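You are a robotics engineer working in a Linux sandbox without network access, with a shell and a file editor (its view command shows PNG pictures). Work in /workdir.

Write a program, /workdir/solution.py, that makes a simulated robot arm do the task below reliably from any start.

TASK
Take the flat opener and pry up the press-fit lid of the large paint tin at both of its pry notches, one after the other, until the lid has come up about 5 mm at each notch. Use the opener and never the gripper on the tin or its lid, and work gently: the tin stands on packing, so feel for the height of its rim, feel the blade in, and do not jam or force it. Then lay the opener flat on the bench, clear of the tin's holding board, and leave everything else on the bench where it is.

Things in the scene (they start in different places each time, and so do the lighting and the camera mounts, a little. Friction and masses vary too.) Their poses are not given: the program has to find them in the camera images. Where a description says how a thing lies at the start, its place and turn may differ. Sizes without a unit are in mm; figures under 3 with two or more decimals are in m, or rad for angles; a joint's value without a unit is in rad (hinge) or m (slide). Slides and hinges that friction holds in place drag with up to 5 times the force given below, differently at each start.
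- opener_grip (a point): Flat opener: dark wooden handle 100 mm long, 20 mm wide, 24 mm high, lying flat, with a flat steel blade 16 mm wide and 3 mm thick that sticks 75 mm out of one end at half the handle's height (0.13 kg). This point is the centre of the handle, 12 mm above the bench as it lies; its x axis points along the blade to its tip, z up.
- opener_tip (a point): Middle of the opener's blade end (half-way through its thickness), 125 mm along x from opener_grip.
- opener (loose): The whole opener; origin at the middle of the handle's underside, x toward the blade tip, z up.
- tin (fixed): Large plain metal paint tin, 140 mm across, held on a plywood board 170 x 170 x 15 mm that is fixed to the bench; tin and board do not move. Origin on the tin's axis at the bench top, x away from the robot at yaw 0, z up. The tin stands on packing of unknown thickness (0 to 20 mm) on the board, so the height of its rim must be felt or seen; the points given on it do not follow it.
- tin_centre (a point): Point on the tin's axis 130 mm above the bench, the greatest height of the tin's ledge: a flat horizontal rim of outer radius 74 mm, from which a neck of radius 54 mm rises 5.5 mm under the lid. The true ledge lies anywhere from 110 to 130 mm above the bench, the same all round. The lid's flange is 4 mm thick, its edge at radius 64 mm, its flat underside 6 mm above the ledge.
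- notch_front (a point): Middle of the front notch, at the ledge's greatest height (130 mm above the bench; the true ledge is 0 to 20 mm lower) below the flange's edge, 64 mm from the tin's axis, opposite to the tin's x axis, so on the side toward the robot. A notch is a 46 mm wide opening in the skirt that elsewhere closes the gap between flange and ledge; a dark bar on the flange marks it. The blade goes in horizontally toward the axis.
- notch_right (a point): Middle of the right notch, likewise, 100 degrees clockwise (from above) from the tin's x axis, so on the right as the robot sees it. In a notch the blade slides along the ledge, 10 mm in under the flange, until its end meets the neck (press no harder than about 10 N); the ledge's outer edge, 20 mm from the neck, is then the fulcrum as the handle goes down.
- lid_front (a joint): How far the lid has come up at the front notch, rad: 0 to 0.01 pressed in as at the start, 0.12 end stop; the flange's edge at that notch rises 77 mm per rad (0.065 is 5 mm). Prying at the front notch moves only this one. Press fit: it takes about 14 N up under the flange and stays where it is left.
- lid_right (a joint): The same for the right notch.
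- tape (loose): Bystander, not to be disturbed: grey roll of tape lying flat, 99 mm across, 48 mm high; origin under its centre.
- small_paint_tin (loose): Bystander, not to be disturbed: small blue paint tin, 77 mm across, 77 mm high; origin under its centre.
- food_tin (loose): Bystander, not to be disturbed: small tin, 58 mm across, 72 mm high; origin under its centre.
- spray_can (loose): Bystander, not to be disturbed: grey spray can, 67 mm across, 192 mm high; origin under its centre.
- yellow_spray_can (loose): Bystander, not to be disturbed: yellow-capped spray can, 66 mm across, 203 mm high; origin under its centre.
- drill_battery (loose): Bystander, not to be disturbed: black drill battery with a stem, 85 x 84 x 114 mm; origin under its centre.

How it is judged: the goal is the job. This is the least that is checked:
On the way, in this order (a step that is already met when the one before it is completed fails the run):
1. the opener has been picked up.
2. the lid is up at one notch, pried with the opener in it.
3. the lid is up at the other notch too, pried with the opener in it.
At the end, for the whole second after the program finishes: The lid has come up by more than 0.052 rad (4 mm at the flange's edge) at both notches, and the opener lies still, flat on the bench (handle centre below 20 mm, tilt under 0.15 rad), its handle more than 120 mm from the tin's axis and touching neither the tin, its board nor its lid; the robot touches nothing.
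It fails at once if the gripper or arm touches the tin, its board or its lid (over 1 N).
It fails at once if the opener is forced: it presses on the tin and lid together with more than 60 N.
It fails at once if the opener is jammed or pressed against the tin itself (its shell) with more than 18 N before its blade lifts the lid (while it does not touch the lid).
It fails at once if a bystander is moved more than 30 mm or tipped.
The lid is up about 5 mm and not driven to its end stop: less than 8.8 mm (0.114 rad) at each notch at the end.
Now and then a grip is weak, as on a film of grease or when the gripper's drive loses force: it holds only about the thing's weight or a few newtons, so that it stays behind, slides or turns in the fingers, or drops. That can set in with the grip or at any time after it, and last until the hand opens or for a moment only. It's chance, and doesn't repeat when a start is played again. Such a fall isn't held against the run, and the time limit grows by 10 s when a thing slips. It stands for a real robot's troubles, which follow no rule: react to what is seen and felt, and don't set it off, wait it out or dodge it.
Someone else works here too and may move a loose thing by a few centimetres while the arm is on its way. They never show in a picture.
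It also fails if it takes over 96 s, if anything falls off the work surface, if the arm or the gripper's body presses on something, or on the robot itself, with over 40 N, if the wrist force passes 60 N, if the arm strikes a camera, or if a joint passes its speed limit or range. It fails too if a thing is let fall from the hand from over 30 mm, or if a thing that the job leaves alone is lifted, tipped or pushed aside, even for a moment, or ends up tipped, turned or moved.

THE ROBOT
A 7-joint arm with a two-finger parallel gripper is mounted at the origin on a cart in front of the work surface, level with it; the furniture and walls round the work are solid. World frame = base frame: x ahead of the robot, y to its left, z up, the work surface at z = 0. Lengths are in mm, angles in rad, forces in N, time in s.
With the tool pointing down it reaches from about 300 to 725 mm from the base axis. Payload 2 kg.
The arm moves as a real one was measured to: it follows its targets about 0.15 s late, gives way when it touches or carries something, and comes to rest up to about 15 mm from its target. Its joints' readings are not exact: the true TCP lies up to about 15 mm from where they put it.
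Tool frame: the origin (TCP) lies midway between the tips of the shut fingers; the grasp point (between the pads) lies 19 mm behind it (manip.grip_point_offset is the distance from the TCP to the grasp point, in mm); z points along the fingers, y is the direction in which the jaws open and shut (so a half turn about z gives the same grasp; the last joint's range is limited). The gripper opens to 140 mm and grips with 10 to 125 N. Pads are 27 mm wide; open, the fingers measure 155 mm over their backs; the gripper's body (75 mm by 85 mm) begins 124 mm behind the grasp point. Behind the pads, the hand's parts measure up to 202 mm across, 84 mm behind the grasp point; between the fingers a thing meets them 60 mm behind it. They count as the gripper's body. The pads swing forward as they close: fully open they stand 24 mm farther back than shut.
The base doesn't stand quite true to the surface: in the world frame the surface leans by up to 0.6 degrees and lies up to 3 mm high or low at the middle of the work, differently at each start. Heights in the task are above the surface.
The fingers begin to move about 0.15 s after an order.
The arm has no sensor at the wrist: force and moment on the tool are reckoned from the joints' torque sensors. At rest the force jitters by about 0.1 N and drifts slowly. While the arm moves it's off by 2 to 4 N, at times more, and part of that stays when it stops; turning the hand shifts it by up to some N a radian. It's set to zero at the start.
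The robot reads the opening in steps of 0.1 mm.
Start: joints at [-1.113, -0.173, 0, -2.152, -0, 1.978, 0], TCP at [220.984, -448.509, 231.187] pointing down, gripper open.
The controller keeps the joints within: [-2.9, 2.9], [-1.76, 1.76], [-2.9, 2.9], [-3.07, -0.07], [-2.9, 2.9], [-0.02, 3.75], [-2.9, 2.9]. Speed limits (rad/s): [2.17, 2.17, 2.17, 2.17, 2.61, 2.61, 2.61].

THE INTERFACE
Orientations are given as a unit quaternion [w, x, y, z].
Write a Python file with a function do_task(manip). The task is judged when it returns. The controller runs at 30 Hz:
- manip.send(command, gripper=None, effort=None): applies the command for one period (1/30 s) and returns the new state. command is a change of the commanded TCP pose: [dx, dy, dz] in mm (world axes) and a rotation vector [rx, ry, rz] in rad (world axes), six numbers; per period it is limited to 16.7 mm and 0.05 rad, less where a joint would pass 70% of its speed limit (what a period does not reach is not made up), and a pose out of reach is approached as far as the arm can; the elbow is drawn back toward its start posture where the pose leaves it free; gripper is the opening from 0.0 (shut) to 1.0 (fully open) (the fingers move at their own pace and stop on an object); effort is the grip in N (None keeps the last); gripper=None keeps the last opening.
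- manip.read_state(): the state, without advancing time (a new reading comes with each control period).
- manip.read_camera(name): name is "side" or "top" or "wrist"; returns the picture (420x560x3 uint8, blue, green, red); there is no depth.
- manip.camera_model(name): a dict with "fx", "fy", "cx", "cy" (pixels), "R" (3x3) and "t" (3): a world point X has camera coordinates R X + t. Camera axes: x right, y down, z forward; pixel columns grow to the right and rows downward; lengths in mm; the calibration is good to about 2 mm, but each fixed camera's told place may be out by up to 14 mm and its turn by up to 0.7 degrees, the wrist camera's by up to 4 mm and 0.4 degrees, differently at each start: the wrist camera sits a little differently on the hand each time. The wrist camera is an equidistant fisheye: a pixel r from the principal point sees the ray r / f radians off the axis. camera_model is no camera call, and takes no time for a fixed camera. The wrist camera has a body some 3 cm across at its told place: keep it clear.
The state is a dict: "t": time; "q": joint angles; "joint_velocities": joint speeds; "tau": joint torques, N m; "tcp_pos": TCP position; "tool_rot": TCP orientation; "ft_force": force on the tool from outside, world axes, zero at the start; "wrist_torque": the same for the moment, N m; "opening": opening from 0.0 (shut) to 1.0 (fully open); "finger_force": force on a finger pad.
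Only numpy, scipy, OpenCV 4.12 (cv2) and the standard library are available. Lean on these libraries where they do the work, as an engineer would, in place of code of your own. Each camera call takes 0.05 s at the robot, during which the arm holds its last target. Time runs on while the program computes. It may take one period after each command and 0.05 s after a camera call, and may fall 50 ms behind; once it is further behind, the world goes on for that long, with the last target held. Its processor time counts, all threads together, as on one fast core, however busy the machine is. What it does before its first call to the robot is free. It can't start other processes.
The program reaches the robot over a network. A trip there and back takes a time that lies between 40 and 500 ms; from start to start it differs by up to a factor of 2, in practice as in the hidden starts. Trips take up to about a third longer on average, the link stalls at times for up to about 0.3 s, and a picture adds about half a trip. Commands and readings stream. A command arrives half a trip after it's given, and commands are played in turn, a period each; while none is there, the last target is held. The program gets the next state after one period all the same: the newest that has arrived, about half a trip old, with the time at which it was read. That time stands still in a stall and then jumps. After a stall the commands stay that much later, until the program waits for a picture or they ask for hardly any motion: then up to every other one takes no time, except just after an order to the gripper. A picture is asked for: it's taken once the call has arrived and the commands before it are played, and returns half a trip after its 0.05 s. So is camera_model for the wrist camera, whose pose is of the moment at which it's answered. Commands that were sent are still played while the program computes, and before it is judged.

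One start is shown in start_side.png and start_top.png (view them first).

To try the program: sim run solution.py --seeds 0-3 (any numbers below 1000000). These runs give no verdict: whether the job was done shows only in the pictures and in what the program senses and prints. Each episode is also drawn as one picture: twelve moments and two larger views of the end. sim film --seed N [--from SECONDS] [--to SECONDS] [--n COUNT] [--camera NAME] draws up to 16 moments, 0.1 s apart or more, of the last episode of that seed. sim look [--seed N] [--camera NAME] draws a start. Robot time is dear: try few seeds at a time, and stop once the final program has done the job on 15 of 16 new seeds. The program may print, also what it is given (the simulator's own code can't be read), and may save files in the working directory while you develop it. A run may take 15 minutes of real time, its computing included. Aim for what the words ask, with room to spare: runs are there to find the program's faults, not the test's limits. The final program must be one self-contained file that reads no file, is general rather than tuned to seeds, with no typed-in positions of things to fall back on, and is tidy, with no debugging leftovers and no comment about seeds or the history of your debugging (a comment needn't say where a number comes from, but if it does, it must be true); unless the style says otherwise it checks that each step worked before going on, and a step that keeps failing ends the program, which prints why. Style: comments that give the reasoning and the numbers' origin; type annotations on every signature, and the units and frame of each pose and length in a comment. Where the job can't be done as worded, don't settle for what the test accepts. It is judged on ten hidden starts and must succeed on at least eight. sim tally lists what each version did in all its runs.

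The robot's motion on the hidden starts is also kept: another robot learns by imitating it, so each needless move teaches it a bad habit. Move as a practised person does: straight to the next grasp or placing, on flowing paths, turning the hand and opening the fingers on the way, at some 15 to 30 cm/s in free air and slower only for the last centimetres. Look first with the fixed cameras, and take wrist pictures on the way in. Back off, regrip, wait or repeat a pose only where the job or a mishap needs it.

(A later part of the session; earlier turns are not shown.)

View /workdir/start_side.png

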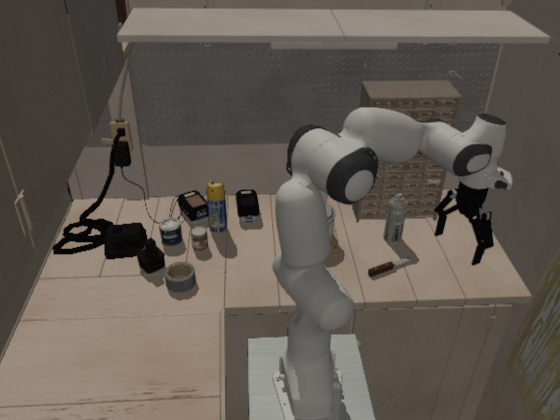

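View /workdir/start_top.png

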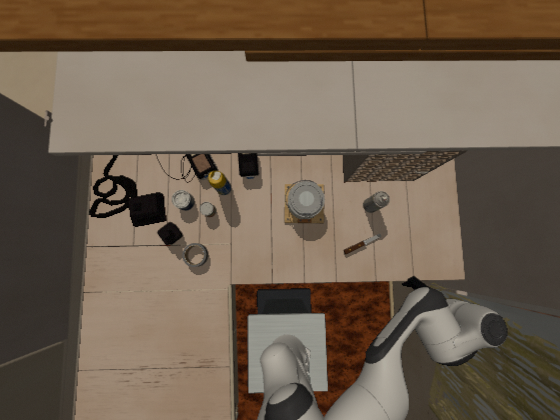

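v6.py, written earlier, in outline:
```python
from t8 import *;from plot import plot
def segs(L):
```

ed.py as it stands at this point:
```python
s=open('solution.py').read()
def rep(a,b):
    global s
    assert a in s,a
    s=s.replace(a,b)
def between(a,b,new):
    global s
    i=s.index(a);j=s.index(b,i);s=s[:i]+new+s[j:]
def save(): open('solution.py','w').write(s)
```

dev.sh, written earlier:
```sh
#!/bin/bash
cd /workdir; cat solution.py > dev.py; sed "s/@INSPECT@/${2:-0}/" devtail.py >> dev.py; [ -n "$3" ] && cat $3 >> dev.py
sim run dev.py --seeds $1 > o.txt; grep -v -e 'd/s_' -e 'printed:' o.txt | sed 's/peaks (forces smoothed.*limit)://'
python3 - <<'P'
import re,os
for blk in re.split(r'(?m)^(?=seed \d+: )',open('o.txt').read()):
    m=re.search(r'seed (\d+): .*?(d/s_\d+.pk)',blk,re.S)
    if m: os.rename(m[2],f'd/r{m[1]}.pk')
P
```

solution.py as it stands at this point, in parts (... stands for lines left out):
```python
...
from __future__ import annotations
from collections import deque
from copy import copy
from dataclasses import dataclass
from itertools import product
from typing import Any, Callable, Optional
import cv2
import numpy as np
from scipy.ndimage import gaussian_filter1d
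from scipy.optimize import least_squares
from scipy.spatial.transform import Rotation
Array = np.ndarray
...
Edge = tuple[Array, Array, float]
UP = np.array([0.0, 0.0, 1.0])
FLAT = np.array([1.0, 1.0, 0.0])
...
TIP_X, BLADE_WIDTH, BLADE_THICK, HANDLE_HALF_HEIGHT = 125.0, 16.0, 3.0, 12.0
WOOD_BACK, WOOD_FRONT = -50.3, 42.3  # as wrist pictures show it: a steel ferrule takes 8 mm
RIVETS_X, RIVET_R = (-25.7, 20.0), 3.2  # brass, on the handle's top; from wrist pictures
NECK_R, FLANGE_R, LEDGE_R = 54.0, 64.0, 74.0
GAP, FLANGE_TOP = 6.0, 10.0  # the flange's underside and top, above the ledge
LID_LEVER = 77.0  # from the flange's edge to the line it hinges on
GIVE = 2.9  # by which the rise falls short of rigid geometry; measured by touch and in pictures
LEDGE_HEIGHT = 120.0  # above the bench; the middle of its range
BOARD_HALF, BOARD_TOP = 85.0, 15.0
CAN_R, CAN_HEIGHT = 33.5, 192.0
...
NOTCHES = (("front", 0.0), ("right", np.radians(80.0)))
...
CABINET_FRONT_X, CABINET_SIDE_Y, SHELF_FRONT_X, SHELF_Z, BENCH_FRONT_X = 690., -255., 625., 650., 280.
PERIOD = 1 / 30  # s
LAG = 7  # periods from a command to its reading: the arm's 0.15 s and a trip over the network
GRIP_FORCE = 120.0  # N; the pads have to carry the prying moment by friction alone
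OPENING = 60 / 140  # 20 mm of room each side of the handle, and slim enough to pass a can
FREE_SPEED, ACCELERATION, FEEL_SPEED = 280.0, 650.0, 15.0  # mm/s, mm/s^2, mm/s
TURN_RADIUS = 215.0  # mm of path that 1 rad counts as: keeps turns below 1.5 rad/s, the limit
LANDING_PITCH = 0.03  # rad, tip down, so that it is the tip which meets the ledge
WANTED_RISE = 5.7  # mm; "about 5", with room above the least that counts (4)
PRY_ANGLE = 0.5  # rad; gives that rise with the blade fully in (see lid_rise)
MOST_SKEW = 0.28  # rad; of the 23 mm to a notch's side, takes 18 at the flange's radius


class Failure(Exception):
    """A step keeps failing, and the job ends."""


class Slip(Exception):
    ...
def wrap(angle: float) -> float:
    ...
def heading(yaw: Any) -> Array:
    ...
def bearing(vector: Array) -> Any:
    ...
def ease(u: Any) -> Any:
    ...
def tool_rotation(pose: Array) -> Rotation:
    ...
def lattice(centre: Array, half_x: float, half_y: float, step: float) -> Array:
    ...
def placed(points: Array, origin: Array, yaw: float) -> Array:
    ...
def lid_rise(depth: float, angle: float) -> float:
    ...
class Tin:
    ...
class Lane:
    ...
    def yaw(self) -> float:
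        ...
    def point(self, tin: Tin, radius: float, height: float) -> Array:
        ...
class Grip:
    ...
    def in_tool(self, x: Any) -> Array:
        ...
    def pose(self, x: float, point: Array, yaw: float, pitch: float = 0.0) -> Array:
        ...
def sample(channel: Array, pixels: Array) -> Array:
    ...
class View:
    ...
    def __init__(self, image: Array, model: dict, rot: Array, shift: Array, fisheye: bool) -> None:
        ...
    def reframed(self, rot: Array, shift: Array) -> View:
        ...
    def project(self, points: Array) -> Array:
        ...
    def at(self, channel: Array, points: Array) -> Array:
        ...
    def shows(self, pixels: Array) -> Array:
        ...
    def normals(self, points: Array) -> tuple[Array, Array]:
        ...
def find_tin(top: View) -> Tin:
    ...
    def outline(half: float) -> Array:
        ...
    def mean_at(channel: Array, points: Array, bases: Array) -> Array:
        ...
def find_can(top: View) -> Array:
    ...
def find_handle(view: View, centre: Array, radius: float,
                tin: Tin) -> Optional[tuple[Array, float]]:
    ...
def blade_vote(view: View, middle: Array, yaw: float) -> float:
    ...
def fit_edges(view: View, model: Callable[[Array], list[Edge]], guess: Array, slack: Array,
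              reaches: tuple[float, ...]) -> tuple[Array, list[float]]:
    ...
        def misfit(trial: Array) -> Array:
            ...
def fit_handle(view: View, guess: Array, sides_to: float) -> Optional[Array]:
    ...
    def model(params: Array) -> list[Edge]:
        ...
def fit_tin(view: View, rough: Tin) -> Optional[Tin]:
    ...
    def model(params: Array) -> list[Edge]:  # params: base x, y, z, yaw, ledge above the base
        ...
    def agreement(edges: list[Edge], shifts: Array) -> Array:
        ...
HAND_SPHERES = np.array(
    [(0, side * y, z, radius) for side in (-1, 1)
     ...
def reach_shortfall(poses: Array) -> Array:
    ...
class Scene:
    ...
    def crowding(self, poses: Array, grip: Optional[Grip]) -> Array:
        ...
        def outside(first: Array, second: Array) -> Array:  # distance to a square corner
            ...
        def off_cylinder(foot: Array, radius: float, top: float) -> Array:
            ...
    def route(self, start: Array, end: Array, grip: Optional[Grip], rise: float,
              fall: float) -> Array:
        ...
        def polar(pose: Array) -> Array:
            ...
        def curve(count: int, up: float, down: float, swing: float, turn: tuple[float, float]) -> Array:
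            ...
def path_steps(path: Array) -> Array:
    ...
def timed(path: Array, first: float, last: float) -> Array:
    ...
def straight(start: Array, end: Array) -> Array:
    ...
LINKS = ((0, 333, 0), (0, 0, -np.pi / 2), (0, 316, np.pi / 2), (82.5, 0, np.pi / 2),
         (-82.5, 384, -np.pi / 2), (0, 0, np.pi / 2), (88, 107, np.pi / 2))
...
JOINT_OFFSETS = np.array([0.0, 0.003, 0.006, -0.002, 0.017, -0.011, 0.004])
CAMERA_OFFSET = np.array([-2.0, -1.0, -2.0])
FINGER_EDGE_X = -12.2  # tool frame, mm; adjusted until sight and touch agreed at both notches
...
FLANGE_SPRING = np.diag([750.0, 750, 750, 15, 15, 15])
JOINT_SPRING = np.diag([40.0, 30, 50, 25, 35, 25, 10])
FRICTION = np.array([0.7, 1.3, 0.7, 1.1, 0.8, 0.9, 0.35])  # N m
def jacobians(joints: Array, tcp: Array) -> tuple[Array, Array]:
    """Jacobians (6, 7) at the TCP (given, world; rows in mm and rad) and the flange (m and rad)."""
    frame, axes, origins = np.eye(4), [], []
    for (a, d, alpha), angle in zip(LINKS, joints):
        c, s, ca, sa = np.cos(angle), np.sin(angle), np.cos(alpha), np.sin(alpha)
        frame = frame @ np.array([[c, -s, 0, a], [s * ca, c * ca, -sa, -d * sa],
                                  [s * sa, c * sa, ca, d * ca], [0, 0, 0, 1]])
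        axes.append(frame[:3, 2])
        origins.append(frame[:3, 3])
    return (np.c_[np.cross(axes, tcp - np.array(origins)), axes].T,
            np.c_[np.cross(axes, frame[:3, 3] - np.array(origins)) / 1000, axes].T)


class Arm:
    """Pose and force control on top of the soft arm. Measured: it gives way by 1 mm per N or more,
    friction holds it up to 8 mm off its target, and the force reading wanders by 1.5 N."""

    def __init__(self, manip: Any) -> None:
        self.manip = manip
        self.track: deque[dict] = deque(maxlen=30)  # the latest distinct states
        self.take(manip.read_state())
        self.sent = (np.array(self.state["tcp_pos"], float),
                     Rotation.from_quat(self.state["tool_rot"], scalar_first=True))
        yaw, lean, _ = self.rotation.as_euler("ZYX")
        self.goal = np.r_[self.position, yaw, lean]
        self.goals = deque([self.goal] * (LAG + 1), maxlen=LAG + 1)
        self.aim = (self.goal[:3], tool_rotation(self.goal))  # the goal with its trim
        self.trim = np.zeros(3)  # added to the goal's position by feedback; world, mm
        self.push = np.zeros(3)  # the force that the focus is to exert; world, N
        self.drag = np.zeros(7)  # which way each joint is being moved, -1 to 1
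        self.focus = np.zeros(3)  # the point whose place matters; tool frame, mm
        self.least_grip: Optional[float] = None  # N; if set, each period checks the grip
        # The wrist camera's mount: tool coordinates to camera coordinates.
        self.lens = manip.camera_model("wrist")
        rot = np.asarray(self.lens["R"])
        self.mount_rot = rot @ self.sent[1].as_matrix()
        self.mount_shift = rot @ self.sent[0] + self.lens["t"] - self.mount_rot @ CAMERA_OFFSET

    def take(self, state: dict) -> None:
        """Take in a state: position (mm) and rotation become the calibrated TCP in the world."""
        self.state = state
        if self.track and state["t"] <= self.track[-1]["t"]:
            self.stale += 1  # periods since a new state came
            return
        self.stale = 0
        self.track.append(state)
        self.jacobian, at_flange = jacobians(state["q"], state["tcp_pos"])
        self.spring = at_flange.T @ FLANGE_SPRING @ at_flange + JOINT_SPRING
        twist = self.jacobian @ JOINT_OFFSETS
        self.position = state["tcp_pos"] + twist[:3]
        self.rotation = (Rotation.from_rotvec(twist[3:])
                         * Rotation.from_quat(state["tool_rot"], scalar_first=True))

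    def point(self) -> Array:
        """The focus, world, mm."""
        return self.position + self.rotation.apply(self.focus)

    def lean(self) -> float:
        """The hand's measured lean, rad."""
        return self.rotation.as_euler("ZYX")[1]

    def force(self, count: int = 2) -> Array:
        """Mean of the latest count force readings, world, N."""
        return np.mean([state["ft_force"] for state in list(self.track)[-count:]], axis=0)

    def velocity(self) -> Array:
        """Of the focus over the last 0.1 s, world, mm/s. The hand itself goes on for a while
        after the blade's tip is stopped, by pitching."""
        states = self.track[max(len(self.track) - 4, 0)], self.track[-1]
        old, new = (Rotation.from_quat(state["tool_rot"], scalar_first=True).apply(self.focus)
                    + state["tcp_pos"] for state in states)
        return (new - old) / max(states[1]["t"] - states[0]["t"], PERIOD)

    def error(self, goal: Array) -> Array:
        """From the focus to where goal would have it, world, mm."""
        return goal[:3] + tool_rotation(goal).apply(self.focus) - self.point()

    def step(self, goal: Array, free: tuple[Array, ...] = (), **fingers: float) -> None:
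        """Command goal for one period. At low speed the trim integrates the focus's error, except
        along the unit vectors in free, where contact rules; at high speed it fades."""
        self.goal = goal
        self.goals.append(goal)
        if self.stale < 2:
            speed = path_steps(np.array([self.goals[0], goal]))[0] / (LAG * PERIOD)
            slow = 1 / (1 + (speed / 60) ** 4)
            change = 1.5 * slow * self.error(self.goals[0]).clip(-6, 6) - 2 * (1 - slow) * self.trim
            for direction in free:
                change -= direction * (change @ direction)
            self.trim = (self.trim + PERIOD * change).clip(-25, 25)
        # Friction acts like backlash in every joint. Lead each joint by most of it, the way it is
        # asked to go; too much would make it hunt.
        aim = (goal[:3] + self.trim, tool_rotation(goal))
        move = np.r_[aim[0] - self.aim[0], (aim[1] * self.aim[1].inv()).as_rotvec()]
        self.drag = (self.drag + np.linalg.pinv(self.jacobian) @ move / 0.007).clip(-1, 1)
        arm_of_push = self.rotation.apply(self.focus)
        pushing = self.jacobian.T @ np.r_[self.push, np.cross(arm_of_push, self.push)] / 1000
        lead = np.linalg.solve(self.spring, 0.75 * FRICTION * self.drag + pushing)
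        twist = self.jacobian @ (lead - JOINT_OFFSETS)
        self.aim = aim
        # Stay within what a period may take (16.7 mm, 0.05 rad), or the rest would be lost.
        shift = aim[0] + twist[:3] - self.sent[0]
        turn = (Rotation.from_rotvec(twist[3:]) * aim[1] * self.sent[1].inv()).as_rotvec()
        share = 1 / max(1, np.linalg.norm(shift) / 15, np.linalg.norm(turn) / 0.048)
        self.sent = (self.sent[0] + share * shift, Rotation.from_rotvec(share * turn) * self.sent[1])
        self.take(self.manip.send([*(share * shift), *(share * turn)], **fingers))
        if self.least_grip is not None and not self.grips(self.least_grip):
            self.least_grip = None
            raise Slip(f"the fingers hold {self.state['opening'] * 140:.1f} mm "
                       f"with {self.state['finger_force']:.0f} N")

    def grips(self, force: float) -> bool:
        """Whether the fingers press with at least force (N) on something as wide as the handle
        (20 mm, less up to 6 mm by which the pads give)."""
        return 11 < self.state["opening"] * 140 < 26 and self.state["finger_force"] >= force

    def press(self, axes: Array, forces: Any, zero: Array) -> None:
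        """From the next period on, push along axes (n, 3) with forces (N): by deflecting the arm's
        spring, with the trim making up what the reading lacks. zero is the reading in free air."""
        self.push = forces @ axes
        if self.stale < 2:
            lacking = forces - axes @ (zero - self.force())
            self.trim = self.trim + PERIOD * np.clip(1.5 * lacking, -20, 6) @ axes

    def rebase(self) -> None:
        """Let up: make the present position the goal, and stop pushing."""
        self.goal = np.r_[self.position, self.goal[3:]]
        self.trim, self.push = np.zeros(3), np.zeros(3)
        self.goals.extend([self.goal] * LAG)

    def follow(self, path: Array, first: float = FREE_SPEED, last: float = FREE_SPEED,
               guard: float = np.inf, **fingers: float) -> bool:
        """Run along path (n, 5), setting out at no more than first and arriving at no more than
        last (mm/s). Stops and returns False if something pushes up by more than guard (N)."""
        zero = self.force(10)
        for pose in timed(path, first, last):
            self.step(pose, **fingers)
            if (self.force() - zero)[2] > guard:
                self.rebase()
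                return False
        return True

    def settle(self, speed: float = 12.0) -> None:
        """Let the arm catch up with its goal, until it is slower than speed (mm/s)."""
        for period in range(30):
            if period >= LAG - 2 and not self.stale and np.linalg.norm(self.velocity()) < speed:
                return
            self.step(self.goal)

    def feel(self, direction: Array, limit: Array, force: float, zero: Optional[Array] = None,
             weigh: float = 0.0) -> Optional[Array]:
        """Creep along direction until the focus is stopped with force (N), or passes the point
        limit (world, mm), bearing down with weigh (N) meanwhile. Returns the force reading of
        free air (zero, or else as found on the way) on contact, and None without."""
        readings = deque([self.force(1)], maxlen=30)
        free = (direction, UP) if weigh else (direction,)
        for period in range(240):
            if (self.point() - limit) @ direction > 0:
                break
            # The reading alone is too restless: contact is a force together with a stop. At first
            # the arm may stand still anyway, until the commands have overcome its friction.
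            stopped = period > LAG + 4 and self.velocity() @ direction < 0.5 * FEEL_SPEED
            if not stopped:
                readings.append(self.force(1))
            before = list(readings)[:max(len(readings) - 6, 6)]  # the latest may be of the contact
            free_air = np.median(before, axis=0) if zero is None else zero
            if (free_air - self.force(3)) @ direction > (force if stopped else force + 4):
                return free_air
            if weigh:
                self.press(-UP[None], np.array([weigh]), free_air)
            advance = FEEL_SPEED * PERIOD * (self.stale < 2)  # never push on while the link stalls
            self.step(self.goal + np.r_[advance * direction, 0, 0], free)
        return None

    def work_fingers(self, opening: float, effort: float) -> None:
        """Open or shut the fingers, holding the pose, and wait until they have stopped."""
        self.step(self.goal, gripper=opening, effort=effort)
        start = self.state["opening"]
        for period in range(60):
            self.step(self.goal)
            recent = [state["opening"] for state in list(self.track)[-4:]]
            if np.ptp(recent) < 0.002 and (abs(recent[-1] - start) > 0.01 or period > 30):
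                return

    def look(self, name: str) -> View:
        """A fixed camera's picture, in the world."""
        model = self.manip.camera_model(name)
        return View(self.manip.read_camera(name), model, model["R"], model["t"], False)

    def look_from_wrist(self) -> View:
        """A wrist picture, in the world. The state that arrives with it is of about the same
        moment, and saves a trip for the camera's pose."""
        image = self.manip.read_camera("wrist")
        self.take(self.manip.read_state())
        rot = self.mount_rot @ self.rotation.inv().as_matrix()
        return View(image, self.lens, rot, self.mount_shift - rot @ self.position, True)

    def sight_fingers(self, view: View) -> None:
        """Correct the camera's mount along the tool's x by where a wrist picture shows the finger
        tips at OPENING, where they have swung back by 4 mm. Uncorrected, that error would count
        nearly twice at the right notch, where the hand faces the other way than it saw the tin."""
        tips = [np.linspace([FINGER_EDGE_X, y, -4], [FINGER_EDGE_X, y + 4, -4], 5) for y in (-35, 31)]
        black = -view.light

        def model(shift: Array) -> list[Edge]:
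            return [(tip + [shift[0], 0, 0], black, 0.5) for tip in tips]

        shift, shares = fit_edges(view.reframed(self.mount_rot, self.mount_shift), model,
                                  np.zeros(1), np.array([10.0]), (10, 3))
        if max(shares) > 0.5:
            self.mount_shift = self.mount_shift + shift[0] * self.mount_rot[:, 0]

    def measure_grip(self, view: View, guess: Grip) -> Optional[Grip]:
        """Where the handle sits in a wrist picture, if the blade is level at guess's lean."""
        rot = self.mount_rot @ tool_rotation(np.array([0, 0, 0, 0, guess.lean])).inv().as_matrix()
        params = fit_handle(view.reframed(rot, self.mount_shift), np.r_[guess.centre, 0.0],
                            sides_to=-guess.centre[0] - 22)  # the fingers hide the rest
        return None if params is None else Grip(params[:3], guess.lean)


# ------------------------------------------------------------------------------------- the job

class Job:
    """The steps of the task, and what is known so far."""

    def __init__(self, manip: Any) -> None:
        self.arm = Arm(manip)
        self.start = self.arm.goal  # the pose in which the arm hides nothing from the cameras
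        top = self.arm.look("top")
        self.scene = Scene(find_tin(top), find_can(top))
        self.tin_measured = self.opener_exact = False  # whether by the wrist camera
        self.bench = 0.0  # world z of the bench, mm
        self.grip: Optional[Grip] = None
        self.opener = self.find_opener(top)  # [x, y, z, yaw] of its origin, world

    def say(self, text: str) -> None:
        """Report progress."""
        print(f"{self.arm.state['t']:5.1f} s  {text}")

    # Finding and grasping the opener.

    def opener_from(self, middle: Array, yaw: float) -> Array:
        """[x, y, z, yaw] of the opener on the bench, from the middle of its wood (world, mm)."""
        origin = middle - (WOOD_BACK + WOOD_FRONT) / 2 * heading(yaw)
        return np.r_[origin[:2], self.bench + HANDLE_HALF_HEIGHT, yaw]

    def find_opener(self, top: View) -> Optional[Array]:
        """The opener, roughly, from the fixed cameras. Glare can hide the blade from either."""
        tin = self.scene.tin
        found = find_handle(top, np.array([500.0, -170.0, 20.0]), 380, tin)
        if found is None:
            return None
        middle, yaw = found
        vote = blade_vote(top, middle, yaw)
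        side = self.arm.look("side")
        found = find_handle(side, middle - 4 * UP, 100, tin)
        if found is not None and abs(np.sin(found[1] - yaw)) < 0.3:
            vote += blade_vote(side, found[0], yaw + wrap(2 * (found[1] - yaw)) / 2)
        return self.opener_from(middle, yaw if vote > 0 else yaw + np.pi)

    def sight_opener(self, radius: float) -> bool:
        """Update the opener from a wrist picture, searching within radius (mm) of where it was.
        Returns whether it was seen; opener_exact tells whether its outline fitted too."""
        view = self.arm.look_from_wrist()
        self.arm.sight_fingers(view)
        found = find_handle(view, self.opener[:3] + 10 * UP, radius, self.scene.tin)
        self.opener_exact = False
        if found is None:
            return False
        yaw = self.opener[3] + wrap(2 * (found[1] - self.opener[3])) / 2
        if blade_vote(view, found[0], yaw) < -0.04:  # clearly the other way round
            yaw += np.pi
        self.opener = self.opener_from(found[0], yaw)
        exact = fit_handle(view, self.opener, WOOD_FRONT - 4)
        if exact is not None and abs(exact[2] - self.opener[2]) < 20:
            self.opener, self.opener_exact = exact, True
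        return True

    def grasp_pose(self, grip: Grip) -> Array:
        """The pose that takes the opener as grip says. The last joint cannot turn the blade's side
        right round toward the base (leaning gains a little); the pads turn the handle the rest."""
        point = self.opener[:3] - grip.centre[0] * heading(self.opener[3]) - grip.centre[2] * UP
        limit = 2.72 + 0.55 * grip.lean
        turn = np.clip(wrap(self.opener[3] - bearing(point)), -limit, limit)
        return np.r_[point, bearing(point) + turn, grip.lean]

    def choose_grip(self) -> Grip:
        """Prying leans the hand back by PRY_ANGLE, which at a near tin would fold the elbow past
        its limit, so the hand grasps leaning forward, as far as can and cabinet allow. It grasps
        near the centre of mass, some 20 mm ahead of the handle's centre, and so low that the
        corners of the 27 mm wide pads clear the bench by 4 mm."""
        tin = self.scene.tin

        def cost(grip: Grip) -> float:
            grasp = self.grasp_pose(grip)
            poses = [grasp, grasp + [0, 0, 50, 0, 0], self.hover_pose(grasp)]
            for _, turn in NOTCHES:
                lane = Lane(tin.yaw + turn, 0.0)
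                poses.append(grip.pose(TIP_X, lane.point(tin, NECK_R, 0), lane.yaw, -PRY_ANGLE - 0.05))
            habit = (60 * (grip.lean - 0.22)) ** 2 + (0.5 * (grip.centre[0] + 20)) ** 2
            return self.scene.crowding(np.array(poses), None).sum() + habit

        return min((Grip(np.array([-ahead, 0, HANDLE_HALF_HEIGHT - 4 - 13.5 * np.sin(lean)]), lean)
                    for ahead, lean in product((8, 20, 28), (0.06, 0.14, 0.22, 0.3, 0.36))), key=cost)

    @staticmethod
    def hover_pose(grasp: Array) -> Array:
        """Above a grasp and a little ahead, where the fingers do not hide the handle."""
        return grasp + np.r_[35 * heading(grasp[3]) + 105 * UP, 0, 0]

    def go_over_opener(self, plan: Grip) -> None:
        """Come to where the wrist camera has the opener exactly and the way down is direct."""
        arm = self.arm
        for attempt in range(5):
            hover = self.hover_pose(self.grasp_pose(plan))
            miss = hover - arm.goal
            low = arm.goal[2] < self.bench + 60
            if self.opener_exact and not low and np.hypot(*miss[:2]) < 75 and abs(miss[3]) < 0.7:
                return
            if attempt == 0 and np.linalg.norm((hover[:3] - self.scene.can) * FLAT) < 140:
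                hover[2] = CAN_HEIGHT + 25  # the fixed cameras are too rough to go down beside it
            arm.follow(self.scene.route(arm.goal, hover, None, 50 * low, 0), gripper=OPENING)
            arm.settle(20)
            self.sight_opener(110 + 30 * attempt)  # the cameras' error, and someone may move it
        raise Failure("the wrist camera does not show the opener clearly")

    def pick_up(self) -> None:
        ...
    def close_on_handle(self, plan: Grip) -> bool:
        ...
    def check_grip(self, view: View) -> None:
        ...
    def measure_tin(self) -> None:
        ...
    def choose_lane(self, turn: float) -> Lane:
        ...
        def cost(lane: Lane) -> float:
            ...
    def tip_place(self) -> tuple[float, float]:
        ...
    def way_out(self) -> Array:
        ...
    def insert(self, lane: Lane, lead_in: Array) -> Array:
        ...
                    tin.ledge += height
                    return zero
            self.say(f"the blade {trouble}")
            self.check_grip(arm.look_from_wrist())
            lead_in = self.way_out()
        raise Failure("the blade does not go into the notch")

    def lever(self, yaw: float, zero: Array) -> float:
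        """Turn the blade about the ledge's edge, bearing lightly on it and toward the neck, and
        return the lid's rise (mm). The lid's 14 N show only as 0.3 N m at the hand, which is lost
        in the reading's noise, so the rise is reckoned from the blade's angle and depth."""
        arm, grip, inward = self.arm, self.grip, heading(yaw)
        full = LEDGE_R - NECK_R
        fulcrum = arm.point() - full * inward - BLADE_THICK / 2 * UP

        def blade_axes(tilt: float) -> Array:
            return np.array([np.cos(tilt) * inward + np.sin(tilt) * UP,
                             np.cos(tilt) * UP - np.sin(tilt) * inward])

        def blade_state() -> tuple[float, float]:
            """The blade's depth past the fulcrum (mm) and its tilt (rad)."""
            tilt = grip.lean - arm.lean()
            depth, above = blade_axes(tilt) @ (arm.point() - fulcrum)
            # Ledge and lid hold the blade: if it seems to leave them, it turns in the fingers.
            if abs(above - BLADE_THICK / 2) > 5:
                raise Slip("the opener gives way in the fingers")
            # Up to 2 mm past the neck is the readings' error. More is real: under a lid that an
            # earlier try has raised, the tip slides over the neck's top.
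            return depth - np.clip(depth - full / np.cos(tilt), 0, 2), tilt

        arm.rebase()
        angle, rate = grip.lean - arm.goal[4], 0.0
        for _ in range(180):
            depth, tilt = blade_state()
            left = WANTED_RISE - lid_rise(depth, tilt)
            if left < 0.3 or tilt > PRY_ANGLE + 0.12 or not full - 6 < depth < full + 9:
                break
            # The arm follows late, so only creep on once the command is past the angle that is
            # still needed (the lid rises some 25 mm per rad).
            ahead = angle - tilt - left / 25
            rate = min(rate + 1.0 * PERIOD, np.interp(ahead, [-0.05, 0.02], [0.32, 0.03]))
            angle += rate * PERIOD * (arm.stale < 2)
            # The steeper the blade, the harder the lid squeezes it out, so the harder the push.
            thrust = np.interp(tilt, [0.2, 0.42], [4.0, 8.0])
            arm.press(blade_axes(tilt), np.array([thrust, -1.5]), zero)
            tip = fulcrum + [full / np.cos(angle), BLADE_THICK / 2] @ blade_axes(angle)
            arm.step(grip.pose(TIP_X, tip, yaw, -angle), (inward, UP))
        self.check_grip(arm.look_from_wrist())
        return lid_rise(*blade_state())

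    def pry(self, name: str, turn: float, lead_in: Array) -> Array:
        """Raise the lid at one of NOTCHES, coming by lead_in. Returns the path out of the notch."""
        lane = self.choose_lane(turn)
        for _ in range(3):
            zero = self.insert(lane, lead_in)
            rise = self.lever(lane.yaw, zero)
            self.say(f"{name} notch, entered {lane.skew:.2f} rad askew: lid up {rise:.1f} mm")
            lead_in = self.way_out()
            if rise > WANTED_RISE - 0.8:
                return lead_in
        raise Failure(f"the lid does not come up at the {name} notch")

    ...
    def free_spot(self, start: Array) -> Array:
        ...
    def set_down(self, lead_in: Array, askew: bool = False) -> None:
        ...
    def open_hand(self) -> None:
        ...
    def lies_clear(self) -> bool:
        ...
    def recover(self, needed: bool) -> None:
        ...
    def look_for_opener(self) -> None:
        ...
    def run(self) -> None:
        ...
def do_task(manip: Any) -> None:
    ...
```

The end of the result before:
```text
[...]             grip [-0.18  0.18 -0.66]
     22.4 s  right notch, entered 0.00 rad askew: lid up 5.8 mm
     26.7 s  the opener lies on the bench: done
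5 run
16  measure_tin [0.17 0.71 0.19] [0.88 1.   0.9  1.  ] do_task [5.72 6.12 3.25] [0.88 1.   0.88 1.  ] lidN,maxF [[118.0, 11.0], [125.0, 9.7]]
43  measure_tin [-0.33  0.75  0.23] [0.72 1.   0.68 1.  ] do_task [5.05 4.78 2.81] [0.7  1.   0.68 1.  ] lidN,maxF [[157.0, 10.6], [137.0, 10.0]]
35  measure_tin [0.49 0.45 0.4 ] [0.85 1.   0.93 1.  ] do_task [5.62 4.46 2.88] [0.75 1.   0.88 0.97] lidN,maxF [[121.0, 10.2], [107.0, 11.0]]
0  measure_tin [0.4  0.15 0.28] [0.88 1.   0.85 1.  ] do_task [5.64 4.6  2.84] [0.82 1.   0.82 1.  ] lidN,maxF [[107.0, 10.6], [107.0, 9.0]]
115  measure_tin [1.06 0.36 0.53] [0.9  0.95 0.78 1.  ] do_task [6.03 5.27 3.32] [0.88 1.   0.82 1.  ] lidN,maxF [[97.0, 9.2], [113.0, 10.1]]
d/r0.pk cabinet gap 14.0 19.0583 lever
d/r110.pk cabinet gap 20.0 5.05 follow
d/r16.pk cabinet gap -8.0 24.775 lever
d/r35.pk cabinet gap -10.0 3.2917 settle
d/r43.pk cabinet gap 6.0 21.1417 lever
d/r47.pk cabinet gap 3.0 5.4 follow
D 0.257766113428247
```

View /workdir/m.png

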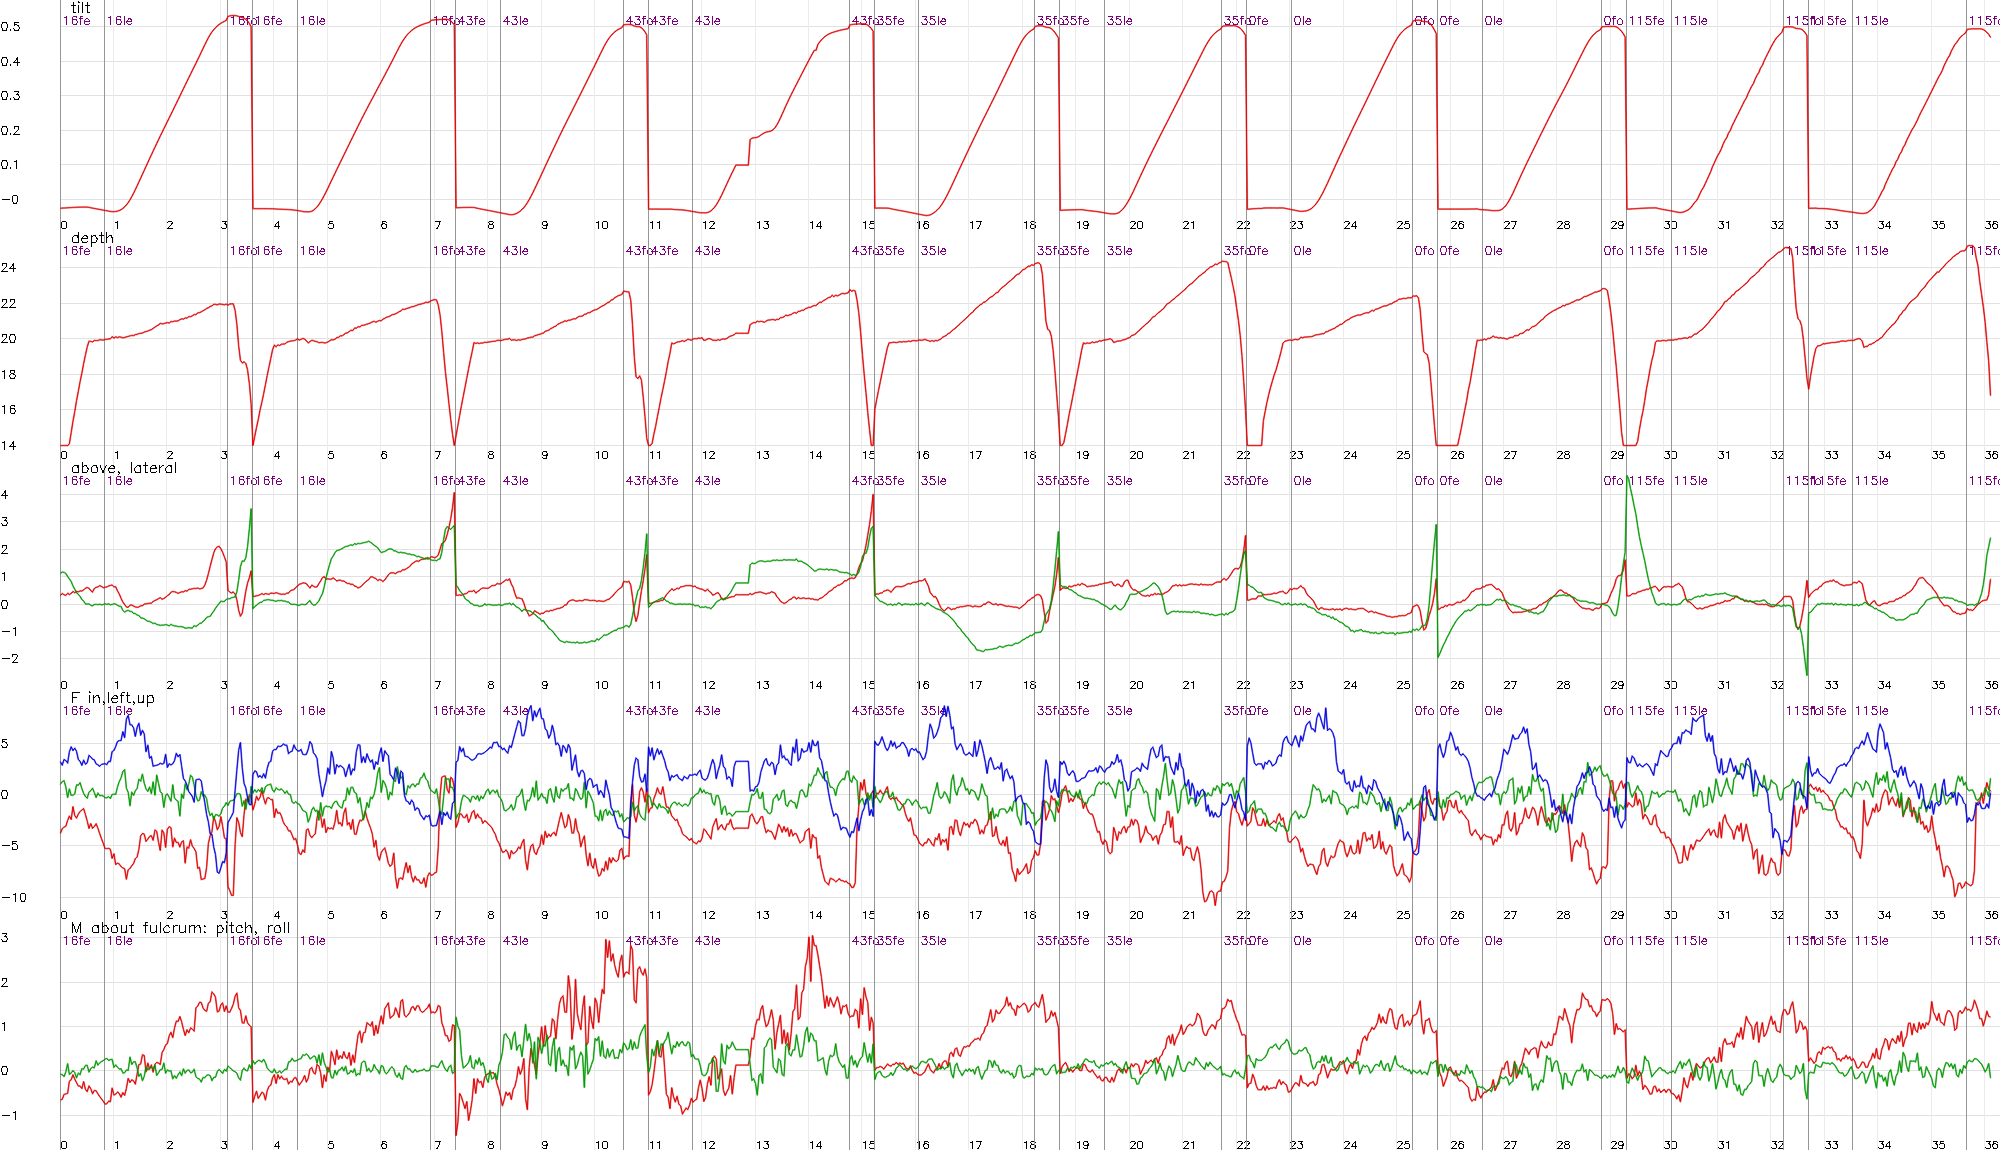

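```bash
cd /workdir && cat > c4.py <<'P'
from solution import *;import pickle,glob,sys
from v6 import true
np.set_printoptions(precision=2,suppress=True,linewidth=160)
L,P,J=pickle.load(open('d/r43.pk','rb'));m=P[0][2]
def gap2(p,R,can):
    p=p+R.apply(HAND_SPHERES[:,:3]);a,b=690-p[:,0],p[:,1]+255
    o=lambda a,b:(np.hypot(a.clip(0),b.clip(0))+np.maximum(a,b).clip(None,0)-HAND_SPHERES[:,3]).min()
    return int(o(a,b)),int(o(np.hypot(*(p-can)[:,:2].T)-CAN_R,p[:,2]-192))
for s in range(48):
    im=cv2.imread(f'top/{s}.png');im=cv2.resize(im,(560,420)) if im.shape[1]!=560 else im
    v=View(im,m,m['R'],m['t'],False);j=Job.__new__(Job);j.scene=Scene(find_tin(v),find_can(v));j.bench=0
    mid,y=find_handle(v,np.array([500.,-170,20]),380,j.scene.tin);j.opener=j.opener_from(mid,y if blade_vote(v,mid,y)>0 else y+np.pi)
    g=j.choose_grip();gp=j.grasp_pose(g);h=j.hover_pose(gp)
    r=[gap2(p[:3],tool_rotation(p),j.scene.can) for p in(gp,h)]
    if np.min(r)<25: print(s,j.opener,j.scene.can,g.lean,g.centre[0],r)
L,P,J=pickle.load(open('d/r35.pk','rb'))
for l in L[60:190:5]: print(round(l['t'],2),l['tag'],gap2(*true(l),np.zeros(3))[0],np.round(l['ft_force']),np.round(l['tcp_pos']))
P
python3 c4.py
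```

```text
9 [ 580.17 -293.91   12.      4.5 ] [ 625. -415.    0.] 0.22 -8.0 [(55, 13), (62, 7)]
29 [ 532.76 -434.65   12.      2.51] [ 575. -370.    0.] 0.36 -28.0 [(156, 10), (188, 39)]
35 [ 526.68 -434.03   12.      0.84] [ 595. -490.    0.] 0.14 -28.0 [(21, 10), (-2, 34)]
39 [ 519.63 -448.35   12.      1.15] [ 640. -460.    0.] 0.36 -28.0 [(27, 28), (12, 39)]
47 [ 688.54 -199.     12.      3.67] [ 660. -440.    0.] 0.3 -28.0 [(2, 110), (30, 115)]
2.56 follow 81 [ 0.  1. -1.] [ 504. -446.  222.]
2.73 follow 52 [ 2. -0.  1.] [ 529. -435.  221.]
2.89 follow 24 [2. 3. 0.] [ 557. -421.  220.]
3.06 settle 1 [0. 3. 1.] [ 581. -407.  219.]
3.23 settle -9 [ 1.  2. -1.] [ 592. -402.  218.]
3.39 settle -9 [1. 1. 1.] [ 590. -408.  219.]
3.56 settle -7 [ 1.  1. -2.] [ 588. -412.  220.]
3.86 follow -9 [ 1.  3. -0.] [ 588. -411.  220.]
4.03 follow -9 [1. 3. 2.] [ 587. -411.  218.]
4.19 follow -8 [2. 3. 2.] [ 585. -411.  198.]
4.36 follow -5 [1. 5. 1.] [ 581. -421.  158.]
4.53 follow 0 [ 1.  4. -1.] [ 574. -437.  111.]
4.69 follow 6 [2. 1. 0.] [ 569. -449.   69.]
4.86 follow 8 [ 1.  2. -2.] [ 568. -452.   32.]
5.03 follow 7 [ 1.  2. -0.] [ 570. -452.   13.]
5.19 follow 7 [0. 4. 0.] [ 571. -452.    6.]
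5.36 work_f 6 [-1.  4.  6.] [ 571. -452.    5.]
5.53 work_f 5 [-2.  3.  8.] [ 574. -454.    7.]
5.69 work_f 4 [-2.  3.  9.] [ 575. -454.    8.]
6.0 follow 3 [-2.  2. 11.] [ 575. -454.    8.]
6.17 follow 3 [-1.  0.  1.] [ 576. -454.    9.]
6.33 follow 2 [ 2.  1. -3.] [ 577. -447.   14.]
6.5 follow 5 [ 2.  2. -1.] [ 575. -434.   34.]
6.67 follow 13 [ 3.  1. -2.] [ 565. -414.   57.]
6.83 follow 22 [ 2.  2. -1.] [ 555. -391.   72.]
7.0 follow 33 [0. 1. 0.] [ 546. -370.   84.]
```

```bash
cd /workdir && python3 - <<'P'
from ed import *
between('    @staticmethod\n    def hover_pose','    def go_over_opener','''    def hover_pose(self, grasp: Array) -> Array:
        """Above a grasp and a little ahead, where the fingers do not hide the handle; nearer the
        robot if the cabinet is close."""
        retreats = np.array([0.0, 15.0, 30.0, 45.0])
        poses = grasp + np.r_[35 * heading(grasp[3]) + 105 * UP, 0, 0] - np.outer(retreats, np.eye(5)[0])
        return poses[(self.scene.crowding(poses, None) + 8 * retreats).argmin()]

''')
rep('''        poses = grasp + np.r_[35 * heading(grasp[3]) + 105 * UP, 0, 0] - np.outer(retreats, np.eye(5)[0])
''','''        poses = np.tile(grasp + np.r_[35 * heading(grasp[3]) + 105 * UP, 0, 0], (len(retreats), 1))
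        poses[:, 0] -= retreats
''')
rep("def lever(self, yaw: float, zero: Array)","def lever(self, lane: Lane, zero: Array)")
rep('''        arm, grip, inward = self.arm, self.grip, heading(yaw)
        full = LEDGE_R - NECK_R
''','''        arm, grip, inward = self.arm, self.grip, heading(lane.yaw)
        full = LEDGE_R - NECK_R
        # Askew, the blade bears where the other notch's pry has raised the flange, and a little
        # less deep: by geometry, that is worth 0.85 mm at MOST_SKEW.
        loss = 0.85 * lane.skew / MOST_SKEW
''')
rep("left = WANTED_RISE - lid_rise(depth, tilt)","left = WANTED_RISE + loss - lid_rise(depth, tilt)")
rep("arm.step(grip.pose(TIP_X, tip, yaw, -angle)","arm.step(grip.pose(TIP_X, tip, lane.yaw, -angle)")
rep("return lid_rise(*blade_state())","return lid_rise(*blade_state()) - loss")
rep('''            zero = self.insert(lane, lead_in)
            rise = self.lever(lane.yaw, zero)
''','''            rise = self.lever(lane, self.insert(lane, lead_in))
''')
rep("MOST_SKEW = 0.28  # rad; of the 23 mm to a notch's side, takes 18 at the flange's radius","MOST_SKEW = 0.28  # rad; uses 18 of the 23 mm between a notch's middle and its side")
save()
P
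python3 c4.py | head -6;  ./dev.sh 35,43,9,39 1 | grep -v -e drawn -e 'grip \['; python3 gt.py 35,43,9,39; python3 c3.py | grep gap
inj(){ sed "s/@ARGS@/$2/" inj.tpl > inj.py; echo "== $2"; ./dev.sh $1 1 inj.py | grep -v -e drawn; python3 gt.py $1; }
inj 116 "'lever',45,'blip',1"; inj 117 "'lever',50,'drive',2"; inj 118 "'feel',30,'drop',1"
```

```text
9 [ 580.17 -293.91   12.      4.5 ] [ 625. -415.    0.] 0.22 -8.0 [(55, 13), (107, 34)]
29 [ 532.76 -434.65   12.      2.51] [ 575. -370.    0.] 0.36 -28.0 [(156, 10), (188, 39)]
35 [ 526.68 -434.03   12.      0.84] [ 595. -490.    0.] 0.22 -28.0 [(7, 13), (28, 44)]
47 [ 688.54 -199.     12.      3.67] [ 660. -440.    0.] 0.3 -28.0 [(2, 110), (30, 115)]
2.56 follow 81 [ 0.  1. -1.] [ 504. -446.  222.]
2.73 follow 52 [ 2. -0.  1.] [ 529. -435.  221.]
seed 35: ran (31.58 s, 0.33 s of it while the program computed)
   {'wrist_N': 8.32, 'joint_speed': 0.44}; upsets: ['opener was moved 22 mm at 1.5 s']
      5.7 s  opener grasped, hand leaning 0.15 rad
      8.4 s  tin at (634, -53), yaw 0.15, ledge seen at 124.8
     13.2 s  ledge felt -0.6 mm and neck -0.1 mm from where they were expected, after a slide of 14.6 mm
     15.7 s  front notch, entered 0.00 rad askew: lid up 5.5 mm
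     21.2 s  ledge felt -0.1 mm and neck +0.2 mm from where they were expected, after a slide of 14.6 mm
     23.6 s  right notch, entered 0.21 rad askew: lid up 5.7 mm
     27.6 s  the opener lies on the bench: done
seed 43: ran (32.07 s, 0.23 s of it while the program computed)
   {'wrist_N': 9.99, 'joint_speed': 0.5}
      4.9 s  opener grasped, hand leaning 0.13 rad
      7.9 s  tin at (654, -113), yaw 0.02, ledge seen at 123.3
     12.5 s  ledge felt +0.2 mm and neck -1.0 mm from where they were expected, after a slide of 14.8 mm
     15.0 s  front notch, entered 0.00 rad askew: lid up 5.6 mm
     20.2 s  ledge felt +1.1 mm and neck -1.6 mm from where they were expected, after a slide of 16.1 mm
     23.7 s  right notch, entered 0.28 rad askew: lid up 5.7 mm
     27.8 s  the opener lies on the bench: done
seed 9: ran (35.36 s, 0.38 s of it while the program computed)
   {'wrist_N': 9.01, 'joint_speed': 0.45}; upsets: ['opener was moved 22 mm at 3.5 s']
            grip None
      5.1 s  the handle is not where it should be
      9.5 s  opener grasped, hand leaning 0.21 rad
     11.9 s  tin at (565, 81), yaw 0.37, ledge seen at 111.4
     16.4 s  ledge felt -0.8 mm and neck -1.5 mm from where they were expected, after a slide of 15.7 mm
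     18.8 s  front notch, entered 0.00 rad askew: lid up 5.7 mm
     24.1 s  ledge felt +0.4 mm and neck -0.4 mm from where they were expected, after a slide of 14.6 mm
     26.5 s  right notch, entered 0.00 rad askew: lid up 5.9 mm
     31.0 s  the opener lies on the bench: done
seed 39: ran (32.83 s, 0.34 s of it while the program computed)
   {'wrist_N': 9.27, 'joint_speed': 0.42}
      5.9 s  opener grasped, hand leaning 0.36 rad
      8.8 s  tin at (629, 127), yaw 0.02, ledge seen at 134.9
     13.7 s  ledge felt -5.5 mm and neck +0.2 mm from where they were expected, after a slide of 14.6 mm
     16.0 s  front notch, entered 0.00 rad askew: lid up 5.7 mm
     21.7 s  ledge felt -0.3 mm and neck -0.0 mm from where they were expected, after a slide of 15.4 mm
     24.1 s  right notch, entered 0.00 rad askew: lid up 5.6 mm
     28.4 s  the opener lies on the bench: done
4 run
35  measure_tin [0.91 0.26 0.43] [0.85 1.   0.88 1.  ] do_task [5.25 5.24 2.97] [0.78 1.   0.88 0.97] lidN,maxF [[126.0, 9.2], [113.0, 10.8]]
43  measure_tin [-0.27  0.72  0.24] [0.72 1.   0.68 1.  ] do_task [5.06 5.56 3.  ] [0.72 1.   0.78 1.  ] lidN,maxF [[156.0, 10.0], [140.0, 10.4]]
9  measure_tin [0.14 0.35 0.35] [0.9  0.85 0.82 1.  ] do_task [6.22 5.19 3.24] [0.85 0.93 0.88 0.97] lidN,maxF [[122.0, 9.6], [102.0, 8.8]]
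39  measure_tin [-0.31 -0.05 -0.07] [0.9  0.82 0.72 0.97] do_task [4.43 4.57 2.43] [0.75 0.85 0.72 1.  ] lidN,maxF [[101.0, 9.8], [127.0, 9.5]]
d/r0.pk cabinet gap 14.0 19.0583 lever
d/r110.pk cabinet gap 20.0 5.05 follow
d/r16.pk cabinet gap -8.0 24.775 lever
d/r35.pk cabinet gap -11.0 6.2417 follow
d/r39.pk cabinet gap 13.0 7.1333 follow
d/r43.pk cabinet gap 6.0 21.1 lever
d/r47.pk cabinet gap 3.0 5.4 follow
== 'lever',45,'blip',1
seed 116: ran (44.65 s, 0.5 s of it while the program computed)
   {'wrist_N': 9.44, 'joint_speed': 0.46}
            grip [ 7.15 -1.76 -1.43]
      4.9 s  opener grasped, hand leaning 0.22 rad
      7.2 s  tin at (552, 171), yaw 0.22, ledge seen at 119.0
            grip [ 0.03 -0.11 -0.15]
     11.6 s  ledge felt -1.5 mm and neck +0.6 mm from where they were expected, after a slide of 13.7 mm
       INJECT blip 13.1
            grip [-6.13 -0.28  4.49]
     13.7 s  slip: the handle has moved in the fingers
            grip None
     17.9 s  the handle is not where it should be
            grip [ 2.51 -0.3   1.14]
     21.4 s  opener grasped, hand leaning 0.21 rad
     25.3 s  ledge felt +0.0 mm and neck +0.5 mm from where they were expected, after a slide of 14.1 mm
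            grip [-0.04 -0.04  0.14]
     27.4 s  front notch, entered 0.07 rad askew: lid up 6.1 mm
     33.3 s  ledge felt +0.6 mm and neck -1.7 mm from where they were expected, after a slide of 17.2 mm
            grip [-0.04  0.13 -0.14]
     35.6 s  right notch, entered 0.00 rad askew: lid up 5.9 mm
     40.3 s  the opener lies on the bench: done
1 run
116  measure_tin [0.59 0.44 0.47] [0.9  1.   0.78 1.  ] do_task [7.3  4.96 3.64] [0.88 0.88 0.75 1.  ] lidN,maxF [[106.0, 8.8], [106.0, 9.6], [112.0, 11.7]]
== 'lever',50,'drive',2
seed 117: ran (40.62 s, 0.36 s of it while the program computed)
   {'wrist_N': 8.19, 'joint_speed': 0.49}; upsets: ['opener was moved 29 mm at 1.6 s']
            grip [ 2.82  0.15 -1.61]
      4.6 s  opener grasped, hand leaning 0.21 rad
      6.8 s  tin at (607, 39), yaw -0.18, ledge seen at 113.2
            grip [-0.01  0.02 -0.17]
     11.7 s  ledge felt -1.4 mm and neck +0.2 mm from where they were expected, after a slide of 12.9 mm
            grip [-0.11  0.06 -0.18]
     13.9 s  front notch, entered 0.00 rad askew: lid up 5.7 mm
     19.5 s  ledge felt +0.3 mm and neck +1.2 mm from where they were expected, after a slide of 14.0 mm
       INJECT drive 21.15
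     21.4 s  slip: the fingers hold 18.4 mm with 37 N
            grip [-1.33  0.25 -1.52]
     25.9 s  opener grasped, hand leaning 0.21 rad
     29.8 s  ledge felt -2.4 mm and neck +1.6 mm from where they were expected, after a slide of 12.7 mm
            grip [-0.16  0.05  0.81]
     31.7 s  right notch, entered 0.00 rad askew: lid up 6.0 mm
     36.4 s  the opener lies on the bench: done
1 run
117  measure_tin [0.91 0.53 0.59] [0.88 0.95 0.53 0.85] do_task [5.96 4.33 3.2 ] [0.8  0.9  0.47 0.78] lidN,maxF [[135.0, 9.7], [94.0, 8.4], [73.0, 6.7]]
== 'feel',30,'drop',1
seed 118: ran (37.64 s, 0.39 s of it while the program computed)
   {'wrist_N': 9.26, 'joint_speed': 0.48}; upsets: ['opener was moved 15 mm at 1.5 s']
            grip [ 1.72 -0.92 -0.09]
      5.2 s  opener grasped, hand leaning 0.21 rad
      7.7 s  tin at (649, 94), yaw -0.11, ledge seen at 118.7
            grip [-0.   -0.09 -0.03]
       INJECT drop 10.3583
     10.6 s  slip: the fingers hold 18.8 mm with 32 N
     11.2 s  the opener is out of the hand
            grip [-1.55 -0.56  0.33]
     14.0 s  opener grasped, hand leaning 0.22 rad
     18.2 s  ledge felt -1.4 mm and neck +1.2 mm from where they were expected, after a slide of 13.7 mm
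            grip [-0.07 -0.    0.02]
     20.5 s  front notch, entered 0.00 rad askew: lid up 5.8 mm
     26.8 s  ledge felt -0.7 mm and neck -1.2 mm from where they were expected, after a slide of 16.4 mm
            grip [-0.06  0.19 -0.31]
     29.2 s  right notch, entered 0.00 rad askew: lid up 5.7 mm
     33.5 s  the opener lies on the bench: done
1 run
118  measure_tin [-0.18 -0.5  -0.19] [0.78 0.8  0.75 1.  ] do_task [5.03 5.25 2.93] [0.78 0.85 0.78 1.  ] lidN,maxF [[96.0, 9.9], [102.0, 10.8]]
```

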